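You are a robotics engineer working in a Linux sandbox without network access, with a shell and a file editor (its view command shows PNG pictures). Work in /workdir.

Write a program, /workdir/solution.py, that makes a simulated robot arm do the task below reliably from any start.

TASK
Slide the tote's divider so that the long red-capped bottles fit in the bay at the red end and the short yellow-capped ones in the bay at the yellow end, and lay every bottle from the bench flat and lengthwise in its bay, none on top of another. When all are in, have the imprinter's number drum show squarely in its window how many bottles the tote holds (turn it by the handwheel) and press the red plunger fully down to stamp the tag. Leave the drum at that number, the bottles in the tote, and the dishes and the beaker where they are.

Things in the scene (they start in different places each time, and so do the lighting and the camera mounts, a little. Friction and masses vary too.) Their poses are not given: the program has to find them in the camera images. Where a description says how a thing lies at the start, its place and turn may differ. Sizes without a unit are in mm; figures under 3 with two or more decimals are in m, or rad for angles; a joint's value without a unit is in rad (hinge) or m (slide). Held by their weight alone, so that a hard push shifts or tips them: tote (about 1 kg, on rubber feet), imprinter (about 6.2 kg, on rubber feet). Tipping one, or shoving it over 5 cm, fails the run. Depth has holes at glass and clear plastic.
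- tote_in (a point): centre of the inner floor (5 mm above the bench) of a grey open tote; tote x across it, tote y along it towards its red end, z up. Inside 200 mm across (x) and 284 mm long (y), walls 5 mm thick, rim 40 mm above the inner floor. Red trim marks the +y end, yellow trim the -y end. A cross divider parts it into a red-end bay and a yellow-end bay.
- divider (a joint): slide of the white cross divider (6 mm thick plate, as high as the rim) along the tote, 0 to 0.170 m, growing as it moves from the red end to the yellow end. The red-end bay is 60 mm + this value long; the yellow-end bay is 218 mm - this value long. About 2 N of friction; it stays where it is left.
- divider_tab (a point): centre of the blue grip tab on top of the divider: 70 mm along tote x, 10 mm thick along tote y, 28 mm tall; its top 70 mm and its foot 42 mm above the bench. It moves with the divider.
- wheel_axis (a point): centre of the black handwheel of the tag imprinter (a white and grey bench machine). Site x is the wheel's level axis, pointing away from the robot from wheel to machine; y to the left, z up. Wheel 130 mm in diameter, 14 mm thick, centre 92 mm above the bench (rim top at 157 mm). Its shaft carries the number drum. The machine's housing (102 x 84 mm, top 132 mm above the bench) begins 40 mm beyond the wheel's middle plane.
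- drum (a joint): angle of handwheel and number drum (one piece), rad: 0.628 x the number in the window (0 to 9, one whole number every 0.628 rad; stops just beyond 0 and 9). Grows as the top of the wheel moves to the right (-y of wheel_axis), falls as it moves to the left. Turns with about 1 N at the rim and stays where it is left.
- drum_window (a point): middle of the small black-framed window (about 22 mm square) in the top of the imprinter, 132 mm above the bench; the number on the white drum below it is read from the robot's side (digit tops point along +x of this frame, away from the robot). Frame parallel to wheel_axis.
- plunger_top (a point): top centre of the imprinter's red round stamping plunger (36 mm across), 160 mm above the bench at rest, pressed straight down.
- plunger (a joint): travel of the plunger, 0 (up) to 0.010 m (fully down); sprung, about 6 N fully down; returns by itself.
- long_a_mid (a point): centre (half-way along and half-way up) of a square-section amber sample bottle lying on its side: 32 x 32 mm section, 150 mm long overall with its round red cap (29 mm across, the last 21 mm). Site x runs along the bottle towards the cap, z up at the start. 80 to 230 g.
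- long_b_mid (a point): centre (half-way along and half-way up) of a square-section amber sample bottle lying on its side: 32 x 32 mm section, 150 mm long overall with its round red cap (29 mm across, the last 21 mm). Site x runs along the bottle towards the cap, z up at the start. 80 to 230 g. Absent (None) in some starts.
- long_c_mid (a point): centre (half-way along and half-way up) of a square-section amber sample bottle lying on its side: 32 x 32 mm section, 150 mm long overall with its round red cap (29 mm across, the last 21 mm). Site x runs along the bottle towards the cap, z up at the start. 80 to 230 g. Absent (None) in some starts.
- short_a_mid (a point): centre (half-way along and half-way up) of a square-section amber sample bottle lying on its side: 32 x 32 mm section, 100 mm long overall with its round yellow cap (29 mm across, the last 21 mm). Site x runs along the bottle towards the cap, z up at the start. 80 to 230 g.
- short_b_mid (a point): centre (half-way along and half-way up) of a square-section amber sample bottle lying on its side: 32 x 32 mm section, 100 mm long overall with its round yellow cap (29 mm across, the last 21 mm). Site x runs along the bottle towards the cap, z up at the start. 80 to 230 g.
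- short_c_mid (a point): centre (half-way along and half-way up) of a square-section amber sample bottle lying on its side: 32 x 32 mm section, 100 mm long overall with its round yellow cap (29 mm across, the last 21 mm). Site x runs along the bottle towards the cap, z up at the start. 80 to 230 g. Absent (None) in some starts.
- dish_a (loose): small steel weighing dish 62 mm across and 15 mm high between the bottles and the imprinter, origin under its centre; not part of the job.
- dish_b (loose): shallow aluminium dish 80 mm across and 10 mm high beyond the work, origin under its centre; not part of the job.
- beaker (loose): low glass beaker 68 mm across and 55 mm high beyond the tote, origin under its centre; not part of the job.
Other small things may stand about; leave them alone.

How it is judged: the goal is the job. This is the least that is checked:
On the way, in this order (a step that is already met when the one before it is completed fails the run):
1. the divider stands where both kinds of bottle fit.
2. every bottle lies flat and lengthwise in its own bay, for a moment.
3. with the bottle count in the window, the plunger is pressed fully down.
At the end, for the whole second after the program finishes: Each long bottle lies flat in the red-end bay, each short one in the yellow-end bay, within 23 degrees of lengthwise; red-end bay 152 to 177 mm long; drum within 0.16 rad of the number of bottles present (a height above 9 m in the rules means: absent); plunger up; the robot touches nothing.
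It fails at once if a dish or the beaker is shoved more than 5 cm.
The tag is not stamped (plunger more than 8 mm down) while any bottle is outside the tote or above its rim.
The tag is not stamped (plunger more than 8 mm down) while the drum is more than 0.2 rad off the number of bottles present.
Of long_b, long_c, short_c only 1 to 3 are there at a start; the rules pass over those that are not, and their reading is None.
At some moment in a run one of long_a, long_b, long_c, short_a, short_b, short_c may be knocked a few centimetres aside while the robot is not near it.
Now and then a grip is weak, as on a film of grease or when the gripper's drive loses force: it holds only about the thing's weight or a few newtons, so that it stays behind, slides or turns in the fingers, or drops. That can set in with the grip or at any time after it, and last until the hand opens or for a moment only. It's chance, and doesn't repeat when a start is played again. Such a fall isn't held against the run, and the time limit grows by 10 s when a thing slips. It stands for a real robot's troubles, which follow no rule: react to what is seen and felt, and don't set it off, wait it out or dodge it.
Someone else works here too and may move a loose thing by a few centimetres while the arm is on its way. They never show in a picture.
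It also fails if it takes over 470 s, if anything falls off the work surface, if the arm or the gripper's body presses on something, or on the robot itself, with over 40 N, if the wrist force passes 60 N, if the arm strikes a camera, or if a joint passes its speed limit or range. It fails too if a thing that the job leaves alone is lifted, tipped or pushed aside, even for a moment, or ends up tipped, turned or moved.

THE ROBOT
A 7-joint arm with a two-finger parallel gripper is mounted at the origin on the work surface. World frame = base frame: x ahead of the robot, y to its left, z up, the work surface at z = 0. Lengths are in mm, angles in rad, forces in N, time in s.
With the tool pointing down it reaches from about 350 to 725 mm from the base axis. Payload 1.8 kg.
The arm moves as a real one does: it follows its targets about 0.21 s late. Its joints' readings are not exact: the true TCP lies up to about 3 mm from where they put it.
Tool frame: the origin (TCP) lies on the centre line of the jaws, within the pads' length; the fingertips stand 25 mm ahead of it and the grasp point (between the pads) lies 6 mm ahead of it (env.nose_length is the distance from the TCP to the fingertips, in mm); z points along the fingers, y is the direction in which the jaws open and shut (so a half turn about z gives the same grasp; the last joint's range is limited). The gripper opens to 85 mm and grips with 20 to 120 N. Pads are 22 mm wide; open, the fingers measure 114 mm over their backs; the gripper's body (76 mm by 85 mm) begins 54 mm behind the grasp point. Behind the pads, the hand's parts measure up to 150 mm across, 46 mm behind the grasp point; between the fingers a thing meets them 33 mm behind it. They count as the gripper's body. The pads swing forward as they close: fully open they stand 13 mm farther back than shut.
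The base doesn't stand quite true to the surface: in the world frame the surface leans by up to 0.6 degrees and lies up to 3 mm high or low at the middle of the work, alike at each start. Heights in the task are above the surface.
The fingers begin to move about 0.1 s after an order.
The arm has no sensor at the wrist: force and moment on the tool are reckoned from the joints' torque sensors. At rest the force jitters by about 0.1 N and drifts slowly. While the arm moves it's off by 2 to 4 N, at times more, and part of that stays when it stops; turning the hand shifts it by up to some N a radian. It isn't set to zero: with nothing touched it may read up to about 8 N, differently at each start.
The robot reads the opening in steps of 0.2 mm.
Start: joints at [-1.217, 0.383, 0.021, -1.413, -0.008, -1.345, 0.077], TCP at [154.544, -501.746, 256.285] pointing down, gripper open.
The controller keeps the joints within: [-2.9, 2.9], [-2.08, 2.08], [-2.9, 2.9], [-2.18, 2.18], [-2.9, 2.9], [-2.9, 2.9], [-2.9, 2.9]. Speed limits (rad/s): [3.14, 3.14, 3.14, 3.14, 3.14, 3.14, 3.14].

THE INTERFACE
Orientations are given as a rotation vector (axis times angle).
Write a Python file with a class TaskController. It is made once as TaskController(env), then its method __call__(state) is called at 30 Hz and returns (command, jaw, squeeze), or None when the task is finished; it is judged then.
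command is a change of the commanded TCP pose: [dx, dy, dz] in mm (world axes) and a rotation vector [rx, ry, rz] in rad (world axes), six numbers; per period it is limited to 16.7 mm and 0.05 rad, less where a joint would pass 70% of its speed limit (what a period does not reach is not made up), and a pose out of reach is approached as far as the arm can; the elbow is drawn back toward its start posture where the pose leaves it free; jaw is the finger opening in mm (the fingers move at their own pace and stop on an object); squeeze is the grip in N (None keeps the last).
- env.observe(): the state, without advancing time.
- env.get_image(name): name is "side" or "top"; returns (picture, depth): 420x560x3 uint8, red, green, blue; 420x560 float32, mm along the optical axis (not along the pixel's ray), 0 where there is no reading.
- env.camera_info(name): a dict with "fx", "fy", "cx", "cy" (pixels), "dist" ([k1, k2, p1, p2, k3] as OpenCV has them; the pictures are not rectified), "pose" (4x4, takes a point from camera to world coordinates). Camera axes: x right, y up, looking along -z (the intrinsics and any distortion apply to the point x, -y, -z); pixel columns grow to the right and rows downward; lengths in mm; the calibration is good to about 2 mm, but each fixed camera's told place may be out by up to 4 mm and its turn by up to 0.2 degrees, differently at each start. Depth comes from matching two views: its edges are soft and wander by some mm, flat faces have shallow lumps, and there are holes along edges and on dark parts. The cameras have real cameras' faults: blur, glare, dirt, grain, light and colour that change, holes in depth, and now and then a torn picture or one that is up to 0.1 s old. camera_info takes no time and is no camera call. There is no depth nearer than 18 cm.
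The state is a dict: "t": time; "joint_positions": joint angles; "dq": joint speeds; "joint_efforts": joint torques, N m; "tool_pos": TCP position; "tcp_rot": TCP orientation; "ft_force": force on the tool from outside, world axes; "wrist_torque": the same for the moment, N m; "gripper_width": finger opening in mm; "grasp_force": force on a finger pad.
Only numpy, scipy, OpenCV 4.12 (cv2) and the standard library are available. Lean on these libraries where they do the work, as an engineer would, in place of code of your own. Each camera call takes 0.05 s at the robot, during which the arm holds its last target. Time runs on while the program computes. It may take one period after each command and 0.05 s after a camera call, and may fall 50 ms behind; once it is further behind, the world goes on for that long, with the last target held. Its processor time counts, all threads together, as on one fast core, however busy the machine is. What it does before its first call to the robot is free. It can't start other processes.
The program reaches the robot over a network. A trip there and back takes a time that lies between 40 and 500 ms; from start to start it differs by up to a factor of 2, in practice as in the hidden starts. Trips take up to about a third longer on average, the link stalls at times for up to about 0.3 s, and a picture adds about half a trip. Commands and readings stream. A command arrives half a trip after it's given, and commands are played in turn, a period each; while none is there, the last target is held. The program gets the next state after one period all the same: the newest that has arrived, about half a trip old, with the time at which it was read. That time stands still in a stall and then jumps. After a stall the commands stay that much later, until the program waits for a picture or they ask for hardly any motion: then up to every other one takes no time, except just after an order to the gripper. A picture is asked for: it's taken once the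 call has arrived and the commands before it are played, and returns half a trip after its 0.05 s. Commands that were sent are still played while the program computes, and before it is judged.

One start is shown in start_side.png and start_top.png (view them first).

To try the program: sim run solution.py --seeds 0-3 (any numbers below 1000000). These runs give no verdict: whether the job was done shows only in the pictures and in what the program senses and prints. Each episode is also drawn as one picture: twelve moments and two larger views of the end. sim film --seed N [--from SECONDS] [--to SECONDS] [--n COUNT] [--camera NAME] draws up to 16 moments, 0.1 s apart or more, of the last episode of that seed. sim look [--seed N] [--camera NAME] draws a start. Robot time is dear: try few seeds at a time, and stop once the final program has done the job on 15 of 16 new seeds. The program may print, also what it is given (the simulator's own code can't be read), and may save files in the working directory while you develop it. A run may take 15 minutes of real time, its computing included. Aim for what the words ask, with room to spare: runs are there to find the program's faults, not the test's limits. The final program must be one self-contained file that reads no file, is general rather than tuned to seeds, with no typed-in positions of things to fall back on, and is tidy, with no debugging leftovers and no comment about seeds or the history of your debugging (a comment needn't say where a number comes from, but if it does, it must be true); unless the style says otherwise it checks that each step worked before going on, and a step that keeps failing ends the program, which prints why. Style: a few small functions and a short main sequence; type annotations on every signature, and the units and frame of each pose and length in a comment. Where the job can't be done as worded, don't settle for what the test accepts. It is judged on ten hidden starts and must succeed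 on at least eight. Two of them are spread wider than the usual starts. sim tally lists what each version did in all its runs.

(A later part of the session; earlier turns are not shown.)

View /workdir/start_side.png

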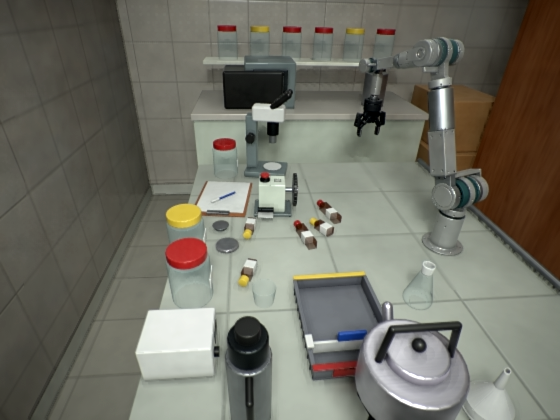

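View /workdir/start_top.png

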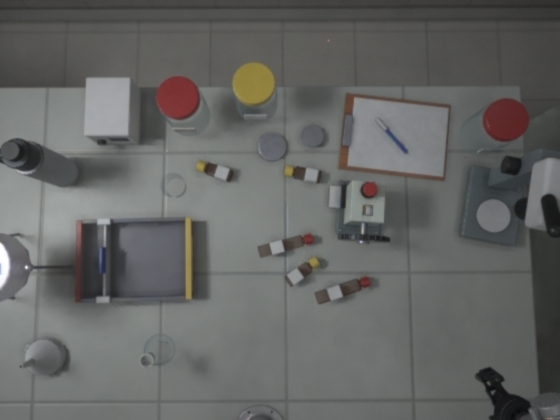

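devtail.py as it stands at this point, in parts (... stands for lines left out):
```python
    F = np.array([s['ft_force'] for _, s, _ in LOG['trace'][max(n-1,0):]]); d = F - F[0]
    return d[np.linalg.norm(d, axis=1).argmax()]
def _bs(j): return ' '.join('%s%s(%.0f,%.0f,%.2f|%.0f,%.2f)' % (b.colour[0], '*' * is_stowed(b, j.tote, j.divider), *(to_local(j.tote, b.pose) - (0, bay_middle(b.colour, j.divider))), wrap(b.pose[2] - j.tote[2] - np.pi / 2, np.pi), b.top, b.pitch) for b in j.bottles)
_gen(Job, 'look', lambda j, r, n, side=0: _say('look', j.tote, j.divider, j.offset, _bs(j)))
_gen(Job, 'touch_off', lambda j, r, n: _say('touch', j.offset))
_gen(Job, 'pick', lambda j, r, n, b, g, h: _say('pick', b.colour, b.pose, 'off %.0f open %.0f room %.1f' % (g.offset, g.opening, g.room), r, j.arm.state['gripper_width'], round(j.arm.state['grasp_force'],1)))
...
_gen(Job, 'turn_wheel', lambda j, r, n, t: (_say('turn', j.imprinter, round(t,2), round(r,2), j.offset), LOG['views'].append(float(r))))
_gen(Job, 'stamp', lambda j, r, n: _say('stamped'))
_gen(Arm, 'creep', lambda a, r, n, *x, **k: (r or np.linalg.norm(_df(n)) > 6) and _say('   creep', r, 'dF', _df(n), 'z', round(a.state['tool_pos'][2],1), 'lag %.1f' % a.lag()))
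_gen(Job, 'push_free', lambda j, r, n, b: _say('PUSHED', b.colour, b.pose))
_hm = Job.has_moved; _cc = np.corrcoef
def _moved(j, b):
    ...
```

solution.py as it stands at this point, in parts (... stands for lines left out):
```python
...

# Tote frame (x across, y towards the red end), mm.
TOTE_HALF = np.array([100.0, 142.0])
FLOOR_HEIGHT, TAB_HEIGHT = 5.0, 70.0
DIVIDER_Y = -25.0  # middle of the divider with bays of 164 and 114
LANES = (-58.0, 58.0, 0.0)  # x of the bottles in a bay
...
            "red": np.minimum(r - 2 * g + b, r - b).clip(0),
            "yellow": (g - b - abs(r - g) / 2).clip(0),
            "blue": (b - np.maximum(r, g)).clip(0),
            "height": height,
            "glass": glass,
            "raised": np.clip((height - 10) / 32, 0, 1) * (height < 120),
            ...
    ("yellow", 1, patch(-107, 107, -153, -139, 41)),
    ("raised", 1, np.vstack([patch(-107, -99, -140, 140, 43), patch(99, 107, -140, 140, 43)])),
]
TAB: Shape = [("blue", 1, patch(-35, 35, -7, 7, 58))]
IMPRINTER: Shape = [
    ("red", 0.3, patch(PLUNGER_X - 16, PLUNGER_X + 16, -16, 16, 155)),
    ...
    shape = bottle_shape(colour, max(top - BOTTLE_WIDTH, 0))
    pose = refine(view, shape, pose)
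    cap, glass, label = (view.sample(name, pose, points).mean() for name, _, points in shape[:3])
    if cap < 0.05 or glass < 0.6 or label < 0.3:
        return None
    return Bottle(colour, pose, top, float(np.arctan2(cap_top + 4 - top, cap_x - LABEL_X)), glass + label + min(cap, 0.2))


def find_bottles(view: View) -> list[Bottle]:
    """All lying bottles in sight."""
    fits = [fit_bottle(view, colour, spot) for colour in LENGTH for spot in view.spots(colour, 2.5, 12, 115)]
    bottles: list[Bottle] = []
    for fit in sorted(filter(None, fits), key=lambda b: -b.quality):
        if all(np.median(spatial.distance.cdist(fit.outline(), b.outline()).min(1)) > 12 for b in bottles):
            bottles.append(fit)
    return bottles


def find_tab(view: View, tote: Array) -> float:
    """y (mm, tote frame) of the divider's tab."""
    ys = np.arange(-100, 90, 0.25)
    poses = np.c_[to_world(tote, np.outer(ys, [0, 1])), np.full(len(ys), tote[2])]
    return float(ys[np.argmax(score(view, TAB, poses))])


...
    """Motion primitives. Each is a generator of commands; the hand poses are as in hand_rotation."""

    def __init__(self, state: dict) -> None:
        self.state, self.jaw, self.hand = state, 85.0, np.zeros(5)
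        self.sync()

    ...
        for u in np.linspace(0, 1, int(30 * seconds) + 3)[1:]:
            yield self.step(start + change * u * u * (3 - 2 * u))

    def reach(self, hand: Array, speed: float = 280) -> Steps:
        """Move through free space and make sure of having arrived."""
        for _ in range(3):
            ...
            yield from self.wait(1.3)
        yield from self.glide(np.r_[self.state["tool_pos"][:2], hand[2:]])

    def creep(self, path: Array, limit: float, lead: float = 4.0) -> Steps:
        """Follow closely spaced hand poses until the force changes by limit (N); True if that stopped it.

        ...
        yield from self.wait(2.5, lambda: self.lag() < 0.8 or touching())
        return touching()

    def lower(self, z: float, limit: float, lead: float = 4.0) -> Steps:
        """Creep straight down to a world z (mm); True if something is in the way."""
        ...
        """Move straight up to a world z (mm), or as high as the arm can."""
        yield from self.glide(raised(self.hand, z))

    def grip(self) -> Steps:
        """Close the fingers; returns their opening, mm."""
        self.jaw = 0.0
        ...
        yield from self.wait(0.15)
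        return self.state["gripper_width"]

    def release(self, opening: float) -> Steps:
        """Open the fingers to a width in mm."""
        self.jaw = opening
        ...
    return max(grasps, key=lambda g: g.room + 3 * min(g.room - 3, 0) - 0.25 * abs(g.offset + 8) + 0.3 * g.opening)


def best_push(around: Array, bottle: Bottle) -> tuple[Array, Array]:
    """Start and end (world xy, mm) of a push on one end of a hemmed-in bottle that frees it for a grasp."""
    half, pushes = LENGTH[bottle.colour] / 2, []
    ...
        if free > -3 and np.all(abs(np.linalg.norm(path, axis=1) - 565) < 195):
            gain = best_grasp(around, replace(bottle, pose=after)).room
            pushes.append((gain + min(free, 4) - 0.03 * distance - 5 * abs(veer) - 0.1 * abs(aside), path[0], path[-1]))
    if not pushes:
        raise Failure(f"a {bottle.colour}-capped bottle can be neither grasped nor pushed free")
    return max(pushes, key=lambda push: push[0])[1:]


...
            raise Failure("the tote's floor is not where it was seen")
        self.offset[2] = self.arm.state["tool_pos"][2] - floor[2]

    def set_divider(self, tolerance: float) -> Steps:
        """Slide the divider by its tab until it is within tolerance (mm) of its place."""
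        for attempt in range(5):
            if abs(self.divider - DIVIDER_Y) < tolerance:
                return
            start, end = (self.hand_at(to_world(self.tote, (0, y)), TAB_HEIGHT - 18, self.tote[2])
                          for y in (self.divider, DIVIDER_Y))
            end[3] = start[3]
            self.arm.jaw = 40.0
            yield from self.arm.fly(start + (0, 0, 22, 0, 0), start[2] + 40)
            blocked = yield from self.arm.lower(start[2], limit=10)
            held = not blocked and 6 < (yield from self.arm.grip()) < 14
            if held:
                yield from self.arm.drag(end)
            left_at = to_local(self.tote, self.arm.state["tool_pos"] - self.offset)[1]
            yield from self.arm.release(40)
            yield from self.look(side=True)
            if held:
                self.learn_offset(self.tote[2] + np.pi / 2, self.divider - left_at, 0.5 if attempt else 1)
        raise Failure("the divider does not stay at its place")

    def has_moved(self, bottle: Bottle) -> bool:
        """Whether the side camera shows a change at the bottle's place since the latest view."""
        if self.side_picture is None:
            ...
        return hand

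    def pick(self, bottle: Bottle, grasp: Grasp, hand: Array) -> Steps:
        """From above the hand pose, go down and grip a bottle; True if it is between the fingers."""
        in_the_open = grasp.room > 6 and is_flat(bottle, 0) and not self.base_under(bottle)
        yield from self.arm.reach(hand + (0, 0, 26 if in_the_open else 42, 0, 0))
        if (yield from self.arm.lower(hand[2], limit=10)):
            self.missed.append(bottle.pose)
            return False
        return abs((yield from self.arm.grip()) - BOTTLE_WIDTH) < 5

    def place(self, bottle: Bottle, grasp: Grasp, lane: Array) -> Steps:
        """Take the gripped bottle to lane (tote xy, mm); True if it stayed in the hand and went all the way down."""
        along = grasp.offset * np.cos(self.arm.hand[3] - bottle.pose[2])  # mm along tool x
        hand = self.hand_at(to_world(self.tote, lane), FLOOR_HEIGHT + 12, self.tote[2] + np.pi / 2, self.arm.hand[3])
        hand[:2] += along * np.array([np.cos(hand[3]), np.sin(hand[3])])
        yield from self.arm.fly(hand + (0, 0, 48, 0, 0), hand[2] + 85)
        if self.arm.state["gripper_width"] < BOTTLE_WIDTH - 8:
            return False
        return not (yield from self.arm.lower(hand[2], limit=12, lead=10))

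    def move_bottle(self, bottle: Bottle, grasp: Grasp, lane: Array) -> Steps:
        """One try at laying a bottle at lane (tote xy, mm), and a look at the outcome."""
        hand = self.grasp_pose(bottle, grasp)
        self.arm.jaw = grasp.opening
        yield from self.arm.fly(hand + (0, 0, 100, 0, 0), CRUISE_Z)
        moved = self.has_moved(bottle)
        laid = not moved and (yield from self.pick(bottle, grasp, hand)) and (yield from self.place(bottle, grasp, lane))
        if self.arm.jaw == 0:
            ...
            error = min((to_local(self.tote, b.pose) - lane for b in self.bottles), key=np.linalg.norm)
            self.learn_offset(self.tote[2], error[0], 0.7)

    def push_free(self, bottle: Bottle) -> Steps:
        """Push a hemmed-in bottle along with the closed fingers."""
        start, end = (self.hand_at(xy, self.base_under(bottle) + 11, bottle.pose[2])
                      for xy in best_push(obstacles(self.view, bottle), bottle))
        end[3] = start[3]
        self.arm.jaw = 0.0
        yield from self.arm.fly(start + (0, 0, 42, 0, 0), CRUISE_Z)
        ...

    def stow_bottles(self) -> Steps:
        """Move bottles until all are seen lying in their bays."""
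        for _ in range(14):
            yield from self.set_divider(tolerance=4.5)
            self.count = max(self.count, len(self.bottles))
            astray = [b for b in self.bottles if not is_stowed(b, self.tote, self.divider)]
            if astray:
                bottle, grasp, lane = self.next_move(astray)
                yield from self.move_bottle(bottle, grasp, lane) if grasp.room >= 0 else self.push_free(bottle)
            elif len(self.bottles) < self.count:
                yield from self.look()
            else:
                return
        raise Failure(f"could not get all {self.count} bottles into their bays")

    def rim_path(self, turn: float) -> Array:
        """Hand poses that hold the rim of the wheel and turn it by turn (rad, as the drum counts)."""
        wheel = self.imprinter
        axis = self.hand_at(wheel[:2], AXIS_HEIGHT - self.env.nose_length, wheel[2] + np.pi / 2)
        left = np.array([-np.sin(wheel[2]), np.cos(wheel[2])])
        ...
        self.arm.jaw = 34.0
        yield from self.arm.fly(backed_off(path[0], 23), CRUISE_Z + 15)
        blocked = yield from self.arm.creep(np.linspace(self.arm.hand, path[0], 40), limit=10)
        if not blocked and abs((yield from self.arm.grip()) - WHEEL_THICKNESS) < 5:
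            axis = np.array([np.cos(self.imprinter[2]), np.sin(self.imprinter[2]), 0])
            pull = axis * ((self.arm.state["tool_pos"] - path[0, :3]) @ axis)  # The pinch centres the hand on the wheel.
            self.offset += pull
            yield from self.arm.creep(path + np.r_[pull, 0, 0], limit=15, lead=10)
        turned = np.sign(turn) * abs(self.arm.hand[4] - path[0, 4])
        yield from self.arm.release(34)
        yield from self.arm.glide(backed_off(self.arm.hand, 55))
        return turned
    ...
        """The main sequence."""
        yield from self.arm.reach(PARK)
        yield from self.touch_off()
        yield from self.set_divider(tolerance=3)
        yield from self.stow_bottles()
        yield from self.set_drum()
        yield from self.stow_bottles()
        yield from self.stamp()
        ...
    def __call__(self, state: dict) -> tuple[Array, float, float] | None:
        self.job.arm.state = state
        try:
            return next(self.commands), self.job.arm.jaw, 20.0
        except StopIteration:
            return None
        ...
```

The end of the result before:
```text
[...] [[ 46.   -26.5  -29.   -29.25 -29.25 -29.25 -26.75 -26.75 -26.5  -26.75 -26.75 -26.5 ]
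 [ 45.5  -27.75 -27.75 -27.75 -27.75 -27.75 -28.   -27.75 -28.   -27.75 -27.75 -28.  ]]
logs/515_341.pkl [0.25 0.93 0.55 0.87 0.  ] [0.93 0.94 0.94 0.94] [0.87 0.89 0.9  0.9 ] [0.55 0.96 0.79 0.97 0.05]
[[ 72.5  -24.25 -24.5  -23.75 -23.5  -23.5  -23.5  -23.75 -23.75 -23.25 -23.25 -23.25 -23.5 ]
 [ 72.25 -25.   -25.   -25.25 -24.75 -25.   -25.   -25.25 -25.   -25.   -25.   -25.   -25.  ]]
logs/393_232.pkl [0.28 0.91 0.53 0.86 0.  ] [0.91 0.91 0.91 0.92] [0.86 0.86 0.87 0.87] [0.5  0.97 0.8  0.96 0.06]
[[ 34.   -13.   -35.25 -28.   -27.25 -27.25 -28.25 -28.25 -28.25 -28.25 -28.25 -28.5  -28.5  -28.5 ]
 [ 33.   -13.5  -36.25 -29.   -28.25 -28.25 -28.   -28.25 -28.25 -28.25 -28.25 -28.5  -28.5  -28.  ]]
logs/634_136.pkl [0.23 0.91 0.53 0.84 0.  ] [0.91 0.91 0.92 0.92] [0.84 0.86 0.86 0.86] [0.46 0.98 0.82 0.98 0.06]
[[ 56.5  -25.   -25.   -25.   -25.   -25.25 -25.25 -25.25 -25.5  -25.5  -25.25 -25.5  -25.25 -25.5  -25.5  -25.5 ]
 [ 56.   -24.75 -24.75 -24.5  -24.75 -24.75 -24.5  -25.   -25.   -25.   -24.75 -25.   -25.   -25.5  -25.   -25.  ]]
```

```bash
cd /workdir; python3 - <<'E'
s=open('solution.py').read()
def rep(a,b):
    global s
    assert s.count(a)==1,(s.count(a),a); s=s.replace(a,b)
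def between(a,b,new):
    global s
    i=s.index(a);j=s.index(b,i); s=s[:i]+new+s[j:]
rep('''            "height": height,''','''            "light": rgb.mean(2),
            "height": height,''')
rep('''TAB: Shape = [("blue", 1, patch(-35, 35, -7, 7, 58))]''','''DIVIDER: Shape = [  # its blue tab and the white saddles on which it rides the rim
    ("blue", 0.5, patch(-35, 35, -7, 7, 58)),
    ("light", 1, np.vstack([patch(-108, -99, -14, 14, 47), patch(99, 108, -14, 14, 47)])),
]''')
rep("score(view, TAB, poses)","score(view, DIVIDER, poses)")
s=s.replace("find_tab","find_divider"); rep("of the divider's tab.","of the divider.")
rep("glass < 0.6 or label < 0.3","glass < 0.7 or label < 0.3")
rep('''        if all(np.median(spatial.distance.cdist(fit.outline(), b.outline()).min(1)) > 12 for b in bottles):
            bottles.append(fit)''','''        taken = np.vstack([np.zeros((1, 2))] + [b.outline() for b in bottles if abs(b.top - fit.top) < 15])
        if np.mean(spatial.distance.cdist(fit.outline(), taken).min(1) < 18) < 0.25:
            bottles.append(fit)''')
rep('"""All lying bottles in sight."""','"""All lying bottles in sight, without fits that reuse parts of a better one."""')
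rep("self.state, self.jaw, self.hand = state, 85.0, np.zeros(5)","self.state, self.hand = state, np.zeros(5)\n        self.jaw, self.squeeze = 85.0, 20.0  # mm, N")
between("    def reach(self","    def fly(",'''    def reach(self, hand: Array) -> Steps:
        """Move and make sure of having arrived, unless something stops the hand."""
        force = np.array(self.state["ft_force"])
        for _ in range(3):
            yield from self.glide(hand)
            yield from self.wait(2.5, lambda: self.lag() < 1)
            if self.lag() < 1.5 or np.linalg.norm(self.state["ft_force"] - force) > 15:
                return
            self.sync()
        raise Failure(f"the hand cannot reach {hand[:3].round()}")

''')
between("    def drag(","    def creep(",'''    def push_to(self, hand: Array) -> Steps:
        """Move level against friction, making up for the arm's sideways give."""
        for _ in range(3):
            short = hand[:2] - self.state["tool_pos"][:2]
            if np.linalg.norm(short) < 1.5 or self.lag() > 15:
                return
            yield from self.glide(np.r_[self.hand[:2] + short, hand[2:]], speed=60)
            yield from self.wait(1.3)

''')
s=s.replace("lead: float = 4.0","lead: float = 5.0")
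between("    def grip(self","    def release(",'''    def grip(self, squeeze: float) -> Steps:
        """Close the fingers with a force in N; returns their opening, mm."""
        self.jaw, self.squeeze = 0.0, squeeze
        yield from self.wait(2.0, lambda: self.state["grasp_force"] > squeeze / 2 or self.state["gripper_width"] < 2)
        yield from self.wait(0.15)
        return self.state["gripper_width"]

    def holds(self, width: float) -> bool:
        """Whether a thing of this width (mm) is firmly between the fingers."""
        return abs(self.state["gripper_width"] - width) < 5 and self.state["grasp_force"] > self.squeeze / 2

''')
rep("self.job.arm.jaw, 20.0","self.job.arm.jaw, self.job.arm.squeeze")
between("    def set_divider","    def has_moved",'''    def set_divider(self, tolerance: float) -> Steps:
        """Straddle the tab and push it with one finger until the divider is within tolerance (mm) of its place."""
        for attempt in range(5):
            if abs(self.divider - DIVIDER_Y) < tolerance:
                return
            slack = 15 * np.sign(DIVIDER_Y - self.divider)  # mm from the tab's middle to the hand's while pushing
            start, end, free = (self.hand_at(to_world(self.tote, (0, y)), TAB_HEIGHT - 19, self.tote[2])
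                                for y in (self.divider, DIVIDER_Y + slack, DIVIDER_Y))
            end[3] = free[3] = start[3]
            self.arm.jaw = 2 * abs(slack) + TAB_THICKNESS
            yield from self.arm.fly(start + (0, 0, 22, 0, 0), start[2] + 40)
            left_at = np.inf
            if not (yield from self.arm.lower(start[2], limit=10)):
                yield from self.arm.push_to(end)
                left_at = to_local(self.tote, self.arm.state["tool_pos"] - self.offset)[1] - slack
                yield from self.arm.glide(free)
            yield from self.look(side=True)
            self.learn_offset(self.tote[2] + np.pi / 2, self.divider - left_at, 0.5 if attempt else 1)
        raise Failure("the divider does not stay at its place")

''')
rep("FLOOR_HEIGHT, TAB_HEIGHT = 5.0, 70.0","FLOOR_HEIGHT, TAB_HEIGHT, TAB_THICKNESS = 5.0, 70.0, 10.0")
rep('''go down and grip a bottle; True if it is between the fingers."""''','''go down, grip a bottle and lift it; True if it comes along firmly."""''')
rep('''        return abs((yield from self.arm.grip()) - BOTTLE_WIDTH) < 5
''','''        if abs((yield from self.arm.grip(30)) - BOTTLE_WIDTH) > 5:
            return False
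        yield from self.arm.reach(raised(hand, hand[2] + 80))
        if self.arm.holds(BOTTLE_WIDTH):
            return True
        if self.arm.state["gripper_width"] > 10:  # Still in the fingers, but loosely: put it back.
            yield from self.arm.lower(hand[2] + 2, limit=12, lead=13)
        return False
''')
rep("yield from self.arm.fly(hand + (0, 0, 48, 0, 0), hand[2] + 85)","yield from self.arm.fly(hand + (0, 0, 73, 0, 0), hand[2] + 73)  # The bottle passes over the tab.")
rep("self.arm.lower(hand[2], limit=12, lead=10)","self.arm.lower(hand[2], limit=12, lead=13)")
rep('''        yield from self.arm.fly(hand + (0, 0, 100, 0, 0), CRUISE_Z)
''','''        yield from self.arm.glide(raised(hand, CRUISE_Z))
        yield from self.arm.glide(raised(hand, hand[2] + 100))
''')
rep("def best_push(around: Array, bottle: Bottle) -> tuple[Array, Array]:","def best_push(around: Array, bottle: Bottle) -> tuple[Array, Array] | None:")
rep('''    if not pushes:
        raise Failure(f"a {bottle.colour}-capped bottle can be neither grasped nor pushed free")
    return max(pushes, key=lambda push: push[0])[1:]''','''    return max(pushes, key=lambda push: push[0])[1:] if pushes else None''')
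between("    def push_free","        end[3] = start[3]\n        self.arm.jaw = 0.0",'''    def push_free(self, bottle: Bottle, push: tuple[Array, Array]) -> Steps:
        """Push a hemmed-in bottle along with the closed fingers, from one world xy (mm) to another."""
        start, end = (self.hand_at(xy, self.base_under(bottle) + 11, bottle.pose[2]) for xy in push)
''')
between("            self.count = max(self.count","        raise Failure(f\"could not get all",'''            astray = [b for b in self.bottles if not is_stowed(b, self.tote, self.divider)]
            if astray:
                bottle, grasp, lane = self.next_move(astray)
                if grasp.room < 0 and (push := best_push(obstacles(self.view, bottle), bottle)):
                    yield from self.push_free(bottle, push)
                else:
                    yield from self.move_bottle(bottle, grasp, lane)
            elif len(self.bottles) < self.count:
                yield from self.look()
            else:
                self.count = len(self.bottles)
                return
''')
rep("for _ in range(14):","for _ in range(18):")
rep('''        yield from self.set_divider(tolerance=3)
''','''        yield from self.set_divider(tolerance=3)
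        self.count = max(self.count, len(self.bottles))
''')
between("        if not blocked and abs((yield","        yield from self.arm.release(34)",'''        if not blocked and abs((yield from self.arm.grip(20)) - WHEEL_THICKNESS) < 5:
            axis = np.array([np.cos(self.imprinter[2]), np.sin(self.imprinter[2]), 0])
            pull = axis * ((self.arm.state["tool_pos"] - path[0, :3]) @ axis)  # The pinch centres the hand on the wheel.
            self.offset += pull
            force = np.array(self.arm.state["ft_force"])
            yield from self.arm.creep(path + np.r_[pull, 0, 0], limit=20, lead=10)
            inward = (self.arm.state["ft_force"] - force) @ self.arm.rotation.apply([0, 0, 1])
            if abs(turn) > 0.3:  # The rim pulls or pushes on a hand whose arc lies to one side of its own.
                self.learn_offset(self.imprinter[2] + np.pi / 2, -np.sign(turn) * inward / 6, 1)
        turned = np.sign(turn) * abs(self.arm.hand[4] - path[0, 4])
''')
open('solution.py','w').write(s)
s=open('devtail.py').read()
rep("lambda j, r, n, b: _say('PUSHED'","lambda j, r, n, b, p: _say('PUSHED', p")
rep("_say('look', j.tote, j.divider, j.offset,","_say('look', j.tote.round(2), j.divider, j.offset.round(1),")
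open('devtail.py','w').write(s)
E
rm logs/v*; cat solution.py devtail.py > dev.py; time sim run dev.py --seeds 5-8 > o1.txt; cut -c1-200 o1.txt
```

```text
seed 5: ran (248.95 s, 6.28 s of it while the program computed)
  peaks (forces smoothed over 0.04 s; joint_speed as a share of its limit): {'wrist_N': 21.88, 'joint_speed': 0.53}; upsets: ['short_b knocked at 54.2 s']
  printed:
       2.2 start [624.73 176.09  -0.09] 44.25 [ 398.94 -336.82   -0.  ] r(32,-458,1.14|33,0.01) y(79,-212,-0.61|32,-0.01) y(-193,-326,0.46|32,-0.02) r(-85,-354,-0.23|29,0.04)
    id 624_176
       7.3    SYNC [265.   0. 330.   0.   0.] 4.713986292875812
      15.2    creep True dF [-3.47 -1.15  7.36] z 30.1 lag 3.1
      15.2 touch [0.   0.   1.48]
      30.2 look [624.95 176.09  -0.09] -25.75 [0.  0.  1.5] y(79,-177,-0.62|33,-0.04) r(33,-423,1.14|33,0.00) r(-85,-319,-0.23|30,-0.01) y(-193,-292,0.48|32,0.02)
      41.8 pick red [517.14 -74.87  -1.89] off -8 open 60 room 8.0 True 31.374 31.8
      49.4 place [-58.    59.62] True 31.374 31.7
      56.3 look [624.59 176.08  -0.09] -26.0 [0.1 1.  1.5] r*(-54,2,-0.01|36,0.03) r(32,-423,1.14|33,-0.01) y(79,-177,-0.61|32,-0.04)
      68.2 pick yellow [680.22 -92.24   0.87] off -8 open 60 room 8.0 True 31.374 34.1
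      76.7 place [-58.  -85.5] True 31.374 34.1
      83.4 look [624.59 176.13  -0.09] -26.0 [-2.4  1.3  1.5] y*(-58,1,-0.02|36,0.05) r*(-54,2,-0.01|35,0.05) r(32,-423,1.14|34,0.00) y(-174,-324,0.47|32,-0.04)
      95.5 pick yellow [ 414.75 -216.17    1.95] off 7 open 60 room 8.0 True 31.374 32.9
     104.0 place [  0.  -85.5] True 31.374 32.9
     111.0 look [624.4  176.19  -0.09] -25.75 [-2.3  1.2  1.5] y*(-58,1,-0.01|37,0.04) y*(-0,-1,0.09|36,-0.01) r*(-54,2,-0.01|34,0.05) r(32,-424,1.14|32,0.01)
     122.7 pick red [ 624.68 -189.1    -0.52] off -8 open 60 room 8.0 True 31.374 33.7
     131.3 place [ 0.   59.62] True 31.374 33.7
     138.7 look [624.77 176.09  -0.09] -26.0 [-2.   1.2  1.5] y*(-1,-1,0.09|37,-0.04) y*(-58,1,-0.01|36,0.04) r*(-54,2,-0.01|35,0.06) r*(0,-0,-0.01|34,0.05)
     138.7 read [7.4 1.4 3.4] [0.   6.01 6.31] [-0.48 -1.79]
     149.4    creep False dF [-3.37  1.93 -4.97] z 165.7 lag 0.7
     150.8 turn [ 398.43 -338.38   -0.01] -0.25 -0.25 [2.64 1.21 1.48]
     155.5 look [624.63 176.13  -0.09] -26.0 [2.6 1.2 1.5] y*(-58,1,-0.02|37,-0.00) r*(-54,2,-0.00|35,0.05) y*(-0,-1,0.10|36,0.00) r*(0,-0,-0.01|35,0.05)
     155.5 read [6.95 0.9  2.95] [0.   5.21 8.94] [-0.91 -1.36]
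     168.0    creep True dF [  5.93  -8.78 -18.54] z 161.7 lag 9.9
     169.3 turn [ 397.99 -338.93   -0.  ] -0.6 -0.57 [ 3.3  -2.18  1.48]
     174.2 look [624.96 176.11  -0.09] -26.0 [ 3.3 -2.2  1.5] y*(-58,1,-0.00|37,0.03) r*(-55,2,-0.00|35,0.06) r*(0,-0,-0.01|34,0.06) y*(-1,-1,0.09|35,-0.01)
     174.2 read [6.05 8.05 0.05] [0.   4.18 9.48] [-1.18 -2.5 ]
     189.2    creep False dF [-3.67  6.34  4.95] z 155.7 lag 2.2
     190.6 turn [ 397.75 -338.63   -0.01] -0.66 -0.66 [ 3.17 -0.93  1.48]
     195.6 look [624.7  176.11  -0.09] -26.25 [ 3.2 -0.9  1.5] y*(-1,-1,0.08|37,-0.00) r*(-55,2,-0.01|36,0.04) y*(-58,1,-0.01|36,0.06) r*(0,-0,-0.01|34,0.03)
     195.6 read [5. 6. 9.] [0.   3.8  5.62] [-1.14 -3.4 ]
     207.9    creep True dF [  5.22  -8.31 -18.34] z 162.7 lag 9.7
     209.3 turn [ 397.68 -338.37   -0.01] -0.63 -0.55 [ 3.22 -4.25  1.48]
     214.2 look [624.61 176.18  -0.09] -26.25 [ 3.2 -4.3  1.5] y*(-0,-1,0.08|36,-0.02) y*(-58,1,-0.02|36,0.07) r*(-54,2,-0.01|34,0.06) r*(1,0,-0.01|34,0.06)
     214.2 read [4.2 9.2 1.2] [ 0.   11.81 13.01] [-0.83 -2.36]
     225.3    creep False dF [ 0.51 -0.91 -7.59] z 168.0 lag 0.7
     226.7 turn [ 397.52 -335.51   -0.03] -0.13 -0.13 [ 2.89 -4.24  1.48]
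     231.4 look [624.78 176.17  -0.09] -26.0 [ 2.9 -4.2  1.5] r*(0,-0,-0.01|35,0.06) y*(-58,1,-0.03|37,0.02) r*(-55,2,-0.00|34,0.04) y*(-0,-1,0.09|35,0.02)
     231.4 read [4. 9. 1.] [ 0.   10.89 10.89] [-1.34 -2.4 ]
     241.4    creep True dF [-3.44  1.49 14.54] z 179.2 lag 3.4
     247.1 look [624.82 176.05  -0.09] -26.0 [ 2.9 -4.2  1.5] y*(-1,-1,0.09|36,0.00) y*(-58,1,-0.02|36,0.04) r*(-55,2,-0.00|33,0.05) r*(0,0,-0.01|34,0.04)
     247.1 stamped
    Done: 4 bottles stowed, tag stamped.
seed 6: ran (244.72 s, 6.45 s of it while the program computed)
  peaks (forces smoothed over 0.04 s; joint_speed as a share of its limit): {'wrist_N': 17.93, 'joint_speed': 0.57}; upsets: ['long_a knocked at 19.1 s']
  printed:
       1.7 start [477.97 332.29  -0.05] 74.75 [ 413.59 -334.24   -0.44] r(186,-536,-0.99|34,-0.02) r(208,-400,1.01|34,-0.03) y(65,-526,0.17|33,-0.03) r(95,-474,-0.30|30,0.02) y(155,-547,0.49|32,0.01) 
    id 477_332
       6.7    SYNC [265.   0. 330.   0.   0.] 4.727693901119305
      14.2    creep True dF [-1.28 -3.33  7.61] z 29.3 lag 3.0
      14.2 touch [ 0.    0.   -0.33]
      28.7 look [478.04 332.28  -0.05] -26.75 [ 0.   0.  -0.3] r(209,-347,0.88|33,-0.04) r(186,-486,-1.00|33,-0.00) r(102,-371,-0.29|32,-0.01) y(155,-497,0.50|32,0.00) y(65,-475,0.17|33,-0.03) y(20,-1
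      39.8 pick yellow [ 514.7  -231.1     1.69] off -8 open 60 room 8.0 True 31.374 33.2
      47.4 place [  0.   -85.88] True 31.374 33.2
      53.7 look [478.1  332.25  -0.05] -25.75 [ 0.1  1.5 -0.3] y*(2,1,-0.01|38,-0.06) r(186,-486,-1.00|33,-0.02) r(209,-347,0.89|32,0.00) y(155,-497,0.50|32,-0.01) r(102,-371,-0.29|31,0.00) y(19,-159,
      64.0 pick red [564.17  16.21   1.23] off -8 open 60 room 8.0 True 31.374 33.9
      71.4 place [-58.    59.62] True 31.374 33.9
      77.5 look [477.86 332.27  -0.05] -26.0 [-1.5  1.6 -0.3] y*(2,1,-0.02|39,-0.08) r*(-58,2,0.01|35,0.03) r(210,-346,0.89|32,-0.01) r(188,-485,-0.99|33,-0.02) y(157,-496,0.50|34,-0.04) y(21,-159,-0.
      87.9 pick yellow [485.18  86.88   1.19] off -8 open 60 room 8.0 True 31.374 32.5
      95.1 place [ 58.  -85.5] True 31.374 32.5
     101.5 look [477.89 332.34  -0.05] -26.25 [-1.2  1.6 -0.3] y*(3,1,-0.01|38,-0.04) r*(-58,2,0.01|36,0.00) y*(58,1,0.00|36,0.03) r(209,-347,0.89|32,-0.00) r(186,-486,-1.00|32,-0.02) y(154,-497,0.50|
     112.6 pick yellow [ 603.42 -257.44    2.02] off -8 open 60 room 8.0 True 31.374 33.8
     120.4 place [-58.   -85.62] True 31.374 33.8
     126.6 look [478.25 332.29  -0.05] -26.25 [-1.   1.6 -0.3] y*(-58,2,0.02|38,-0.02) y*(2,1,-0.01|38,-0.07) y*(57,1,0.00|37,0.01) r*(-58,2,0.01|36,0.04) r(185,-486,-1.00|34,-0.03) r(208,-347,0.88|33
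     138.4 pick red [672.35  34.68  -0.74] off -8 open 60 room 8.0 True 31.374 34.4
     146.6 place [ 0.   59.38] True 31.374 34.4
     152.8 look [478.21 332.31  -0.05] -27.0 [-1.3  1.6 -0.3] y*(-58,2,-0.00|37,-0.00) y*(2,1,-0.02|39,-0.05) y*(57,1,-0.01|37,0.01) r*(0,3,-0.01|36,0.04) r(186,-485,-1.00|33,-0.01) r*(-58,3,0.01|35,0
     163.4 pick red [ 642.5  -102.87    0.52] off -8 open 60 room 8.0 True 31.374 32.9
     171.4 place [58. 59.] True 31.374 32.9
     177.7 look [478.26 332.15  -0.05] -26.5 [-1.5  1.6 -0.3] r*(57,2,0.01|37,0.00) y*(-57,2,0.02|37,-0.02) y*(2,2,-0.01|37,-0.05) y*(57,1,0.00|37,-0.00) r*(0,2,-0.00|37,-0.00) r*(-58,2,0.01|36,0.01)
     177.7 read [7.4 1.4 0.4] [0.   3.97 7.37] [ 0.42 -1.42]
     188.4    creep False dF [ 4.18 -4.86 -6.89] z 168.2 lag 0.7
     189.6 turn [ 412.78 -336.79   -0.43] -0.25 -0.25 [ 0.33  1.02 -0.33]
     194.4 look [478.06 332.21  -0.05] -26.75 [ 0.3  1.  -0.3] r*(57,1,0.01|39,-0.02) y*(-57,2,0.01|37,0.00) y*(2,2,-0.02|38,-0.07) r*(0,2,-0.00|37,0.04) y*(58,1,-0.01|36,0.01) r*(-58,2,0.00|35,0.02)
     194.4 read [6.95 0.95 0.35] [0.   4.78 8.93] [ 0.32 -1.75]
     204.5    creep True dF [  2.77 -10.36 -17.58] z 167.7 lag 9.5
     205.8 turn [ 413.14 -335.92   -0.44] -0.6 -0.36 [-0.86 -1.98 -0.33]
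     210.7 look [477.9  332.19  -0.05] -26.75 [-0.9 -2.  -0.3] r*(58,2,0.01|37,-0.01) y*(-57,2,0.02|38,-0.02) y*(58,1,0.00|38,-0.00) y*(2,2,-0.02|37,-0.04) r*(0,2,0.00|37,0.03) r*(-58,2,0.01|36,0.02)
     210.7 read [8.45 6.45 0.45] [0.   0.31 2.12] [ 0.36 -2.08]
     221.3    creep False dF [  3.76  -6.01 -12.61] z 167.6 lag 0.8
     222.5 turn [ 412.85 -336.23   -0.43] -0.28 -0.28 [-0.71 -2.05 -0.33]
     227.4 look [477.78 332.26  -0.05] -26.75 [-0.7 -2.  -0.3] r*(58,1,0.00|39,-0.04) y*(-57,2,0.01|38,-0.03) y*(2,2,-0.02|38,-0.06) r*(1,3,-0.01|37,0.03) y*(58,1,0.00|36,-0.02) r*(-58,3,0.01|34,0.03)
     227.4 read [5.95 5.   7.95] [0.   2.23 4.02] [ 0.2  -1.93]
     237.7    creep True dF [-1.43  2.35 14.16] z 179.6 lag 3.1
     242.9 look [477.94 332.26  -0.05] -26.75 [-0.7 -2.  -0.3] r*(57,1,0.01|39,-0.03) y*(57,1,-0.01|38,-0.01) y*(-57,2,0.02|38,-0.02) y*(2,2,-0.03|37,-0.07) r*(0,2,-0.00|37,0.03) r*(-58,3,-0.00|35,0.0
     242.9 stamped
    Done: 6 bottles stowed, tag stamped.
seed 7: ran (197.9 s, 4.68 s of it while the program computed)
  peaks (forces smoothed over 0.04 s; joint_speed as a share of its limit): {'wrist_N': 15.59, 'joint_speed': 0.54}; upsets: ['long_b knocked at 29.2 s']
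  printed:
       1.9 start [496.95 321.75  -0.1 ] 27.25 [ 427.12 -408.15   -0.35] y(211,-385,-1.08|33,-0.02) r(26,-623,0.97|32,0.01) r(207,-421,-0.56|32,0.01) y(59,-386,1.00|31,0.05)
    id 496_321
       6.8    SYNC [265.   0. 330.   0.   0.] 4.716997175587748
      14.7    creep True dF [-1.47 -2.34  7.87] z 29.5 lag 3.2
      14.7 touch [ 0.    0.   -0.17]
      28.1 look [496.5 321.7  -0.1] -27.25 [ 0.   0.  -0.2] y(213,-357,-1.07|33,-0.02) r(208,-393,-0.56|33,0.01) r(28,-595,0.97|32,0.02) y(61,-358,1.01|32,0.02)
      38.6 pick red [668.91 -32.    -2.23] off -8 open 60 room 8.0 True 31.374 33.4
      47.1 place [-58.    58.88] True 31.374 33.4
      53.0 look [496.69 321.77  -0.1 ] -27.25 [ 0.2  2.2 -0.2] r*(-58,1,0.01|37,0.02) r(-14,-627,0.87|33,0.03) y(213,-357,-1.07|32,-0.03) y(61,-358,1.01|32,0.06)
      63.4 pick red [ 423.71 -241.74   -0.8 ] off -8 open 60 room 8.0 True 31.374 32.9
      72.0 place [ 0.   58.88] True 31.374 32.9
      78.1 look [496.59 321.68  -0.11] -27.5 [ 0.2  2.2 -0.2] r*(-58,1,0.01|38,0.01) r*(1,3,0.01|36,0.02) y(214,-357,-1.08|32,-0.00) y(62,-358,1.01|32,0.05)
      88.4 pick yellow [ 511.17 -126.32    2.48] off -8 open 60 room 8.0 True 31.374 33.2
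      95.7 place [  0.   -86.25] True 31.374 33.1
     101.8 look [496.7 321.7  -0.1] -27.25 [-0.7  2.3 -0.2] y*(-0,-0,-0.03|38,-0.03) r*(-58,1,0.01|37,0.02) r*(1,3,0.01|36,0.00) y(213,-357,-1.07|31,0.02)
     112.3 pick yellow [ 662.72 -141.36   -2.75] off -8 open 60 room 8.0 True 31.374 34.8
     120.0 place [ 58.   -86.12] True 31.374 34.8
     125.9 look [496.54 321.81  -0.1 ] -27.25 [-0.6  2.3 -0.2] r*(-58,1,0.01|38,-0.00) y*(58,-1,-0.02|38,-0.00) y*(-0,-0,-0.02|38,0.03) r*(1,2,0.00|36,0.03)
     125.9 read [7.05 1.05 3.05] [ 0.   11.05 15.3 ] [-0.02 -3.19]
     138.2    creep False dF [0.13 1.38 6.23] z 155.4 lag 0.8
     139.2 turn [ 426.04 -410.26   -0.37] -0.66 -0.66 [ 1.88  1.72 -0.17]
     144.3 look [496.53 321.82  -0.1 ] -27.5 [ 1.9  1.7 -0.2] r*(-58,1,0.01|37,0.01) y*(-0,-0,-0.01|38,0.00) y*(58,-0,-0.01|38,-0.00) r*(1,2,0.00|37,0.02)
     144.3 read [6. 8. 5.] [0.   5.37 7.9 ] [-0.02 -3.65]
     156.1    creep False dF [ 1.09 -4.65 -5.9 ] z 156.4 lag 0.6
     157.4 turn [ 426.08 -410.37   -0.37] -0.63 -0.63 [ 1.98  1.7  -0.17]
     162.1 look [496.38 321.84  -0.1 ] -27.5 [ 2.   1.7 -0.2] r*(-58,1,0.01|38,0.01) y*(0,-0,-0.02|38,0.01) r*(2,2,0.00|37,-0.01) y*(58,-0,-0.01|39,-0.01)
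     162.1 read [5. 9. 6.] [0.   5.82 6.09] [ 0.08 -3.53]
     174.2    creep False dF [ 1.13 -8.53 -8.63] z 156.5 lag 0.7
     175.4 turn [ 425.97 -410.46   -0.36] -0.63 -0.63 [ 1.41  0.01 -0.17]
     180.2 look [496.6  321.83  -0.1 ] -27.5 [ 1.4  0.  -0.2] r*(-58,0,0.01|39,0.00) y*(57,-0,-0.00|38,0.01) y*(-0,0,-0.01|37,0.00) r*(1,2,0.00|37,0.02)
     180.2 read [4.   1.05 9.05] [ 0.    7.7  10.42] [ 0.07 -3.68]
     190.5    creep True dF [-1.73  3.4   7.73] z 180.2 lag 3.2
     196.1 look [496.56 321.87  -0.1 ] -27.5 [ 1.4  0.  -0.2] y*(57,-1,0.00|39,-0.01) r*(-58,0,0.01|38,0.00) y*(-0,-0,-0.02|38,-0.02) r*(1,2,0.00|36,0.03)
     196.1 stamped
    Done: 4 bottles stowed, tag stamped.
seed 8: ran (207.46 s, 5.47 s of it while the program computed)
  peaks (forces smoothed over 0.04 s; joint_speed as a share of its limit): {'wrist_N': 13.95, 'joint_speed': 0.58}; upsets: ['short_b knocked at 15.1 s', 'long_a was moved 16 mm at 29.4 s']
  printed:
       1.6 start [563.66 340.11  -0.02] 20.0 [ 471.24 -423.74    0.28] r(24,-619,-0.50|31,0.02) y(-116,-439,1.46|35,-0.02) r(124,-369,1.31|32,0.02) y(59,-276,1.45|31,0.03) r(-61,-374,-0.18|32,0.02) y(
    id 563_340
       6.6    SYNC [265.   0. 330.   0.   0.] 4.685995790504822
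      13.7    creep True dF [-2.67 -0.93  7.69] z 29.0 lag 3.4
      13.7 touch [0.   0.   2.37]
      27.0 look [563.46 340.2   -0.02] -27.5 [0.  0.  2.4] r(125,-344,1.31|32,0.00) r(26,-595,-0.50|30,0.01) r(-60,-350,-0.18|31,-0.03) y(60,-252,1.45|30,0.05) y(63,-326,-1.44|31,-0.02) y(-108,-341,1.
      29.3    MOVED [0.69, 0.69]
      34.8 look [563.87 339.99  -0.02] -27.5 [0.1 2.9 2.4] r(123,-345,1.32|33,-0.00) r(24,-595,-0.50|32,0.01) y(59,-251,1.46|31,0.03) r(-53,-337,-0.18|31,0.03) y(-109,-341,1.11|30,0.05) y(62,-325,-1.4
      37.2    still []
      44.2 pick red [506.75  63.07   1.37] off -8 open 60 room 8.0 True 31.374 33.6
      51.1 place [-58.    58.75] True 31.374 33.6
      56.8 look [563.93 339.96  -0.01] -27.5 [0.1 2.9 2.4] r*(-57,3,-0.01|36,0.02) r(23,-595,-0.50|31,-0.02) r(123,-345,1.31|32,0.01) y(58,-252,1.45|30,0.04) y(60,-326,-1.45|30,0.02) y(-111,-341,1.11|
      67.0 pick red [ 579.19 -196.39   -2.08] off -8 open 60 room 8.0 True 31.374 34.1
      74.7 place [ 0.   58.75] True 31.374 34.1
      80.5 look [564.08 340.03  -0.01] -27.75 [-0.6  2.9  2.4] r*(0,6,0.01|38,0.03) r*(-57,4,-0.01|36,0.02) r(122,-345,1.31|31,0.03) y(57,-252,1.45|30,0.03) y(59,-326,-1.45|30,0.00) y(-112,-340,1.11|3
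      90.2 pick yellow [447.42 -85.22   2.67] off -8 open 60 room 8.0 True 31.374 32.0
      97.8 place [-58.   -86.38] True 31.374 32.0
     103.5 look [563.93 340.01  -0.01] -27.75 [-1.   2.9  2.4] r*(0,6,-0.00|38,0.01) y*(-58,-1,-0.01|37,0.01) r*(-57,3,-0.01|36,0.02) r(123,-345,1.31|31,0.02) y(58,-251,1.46|32,0.02) y(61,-326,-1.45|2
     113.5 pick red [682.71  52.     2.87] off -18 open 60 room 8.0 True 31.374 34.0
     121.4 place [58.   58.62] True 31.374 34.0
     127.6 look [563.75 339.79  -0.01] -27.5 [-1.   2.9  2.4] y*(-58,-1,-0.01|38,-0.02) r*(1,6,-0.00|38,-0.01) r*(-56,4,-0.01|36,0.04) r*(59,3,-0.01|34,0.06) y(57,-252,1.45|31,0.01) y(60,-326,-1.45|30
     137.5 pick yellow [618.78 -72.72   0.11] off -8 open 60 room 8.0 True 31.374 33.2
     144.8 place [  0.   -86.25] True 31.374 33.2
     150.7 look [563.65 339.9   -0.02] -27.25 [-1.8  2.9  2.4] y*(-1,2,-0.01|37,0.00) y*(-58,-1,-0.01|39,-0.00) r*(59,3,-0.01|34,0.05) r*(0,6,0.02|36,0.02) r*(-57,3,-0.01|37,0.02) y(59,-251,1.46|30,0.
     160.7 pick yellow [616.99   1.64   3.01] off -8 open 60 room 8.0 True 31.374 33.2
     168.8 place [ 58.   -86.12] True 31.374 33.2
     174.7 look [563.74 340.05  -0.01] -27.5 [-0.8  2.9  2.4] y*(-59,-1,-0.00|39,-0.01) r*(59,2,-0.02|34,0.05) r*(1,6,0.00|36,0.04) y*(-2,2,-0.01|37,0.04) y*(57,-1,-0.00|36,0.02) r*(-57,4,-0.01|35,0.0
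     174.7 read [ 7.85 -0.15  5.85] [0.   1.34 6.56] [-1.85 -2.11]
     184.6    creep False dF [ 0.99 -0.7  -6.67] z 160.7 lag 0.7
     185.8 turn [ 470.31 -427.26    0.29] -0.53 -0.53 [4.32 3.15 2.37]
     189.5 look [563.99 339.96  -0.01] -27.25 [4.3 3.1 2.4] y*(-58,-1,0.01|39,0.01) r*(1,6,0.01|37,0.03) r*(59,3,-0.02|35,0.05) y*(-2,2,-0.02|36,0.07) y*(57,-1,0.01|35,0.03) r*(-57,3,-0.01|36,0.02)
     189.5 read [7.   1.   0.35] [0.   4.5  9.37] [-2.06 -2.21]
     200.3    creep False dF [ 2.88 -1.22 -6.05] z 157.0 lag 0.8
     201.5 turn [ 470.09 -426.6     0.28] -0.63 -0.63 [4.68 2.59 2.37]
     205.5 look [563.81 339.97  -0.01] -27.5 [4.7 2.6 2.4] y*(-2,2,-0.01|37,0.04) r*(1,6,0.01|36,0.01) r*(59,2,-0.01|35,0.05) y*(-59,-1,-0.01|37,0.02) r*(-56,4,-0.01|35,0.05) y*(57,-1,0.01|37,0.00) r(
     205.5 read [6. 8. 5.] [0.   3.8  6.55] [-1.33 -1.58]
    Stopped: there is no room left in the tote.
seed 5 drawn, picture: /workdir/pics/film_45_5.png
seed 6 drawn, picture: /workdir/pics/film_45_6.png
seed 7 drawn, picture: /workdir/pics/film_45_7.png
seed 8 drawn, picture: /workdir/pics/film_45_8.png
4 run

real	4m23.507s
user	0m0.029s
sys	0m0.004s
```

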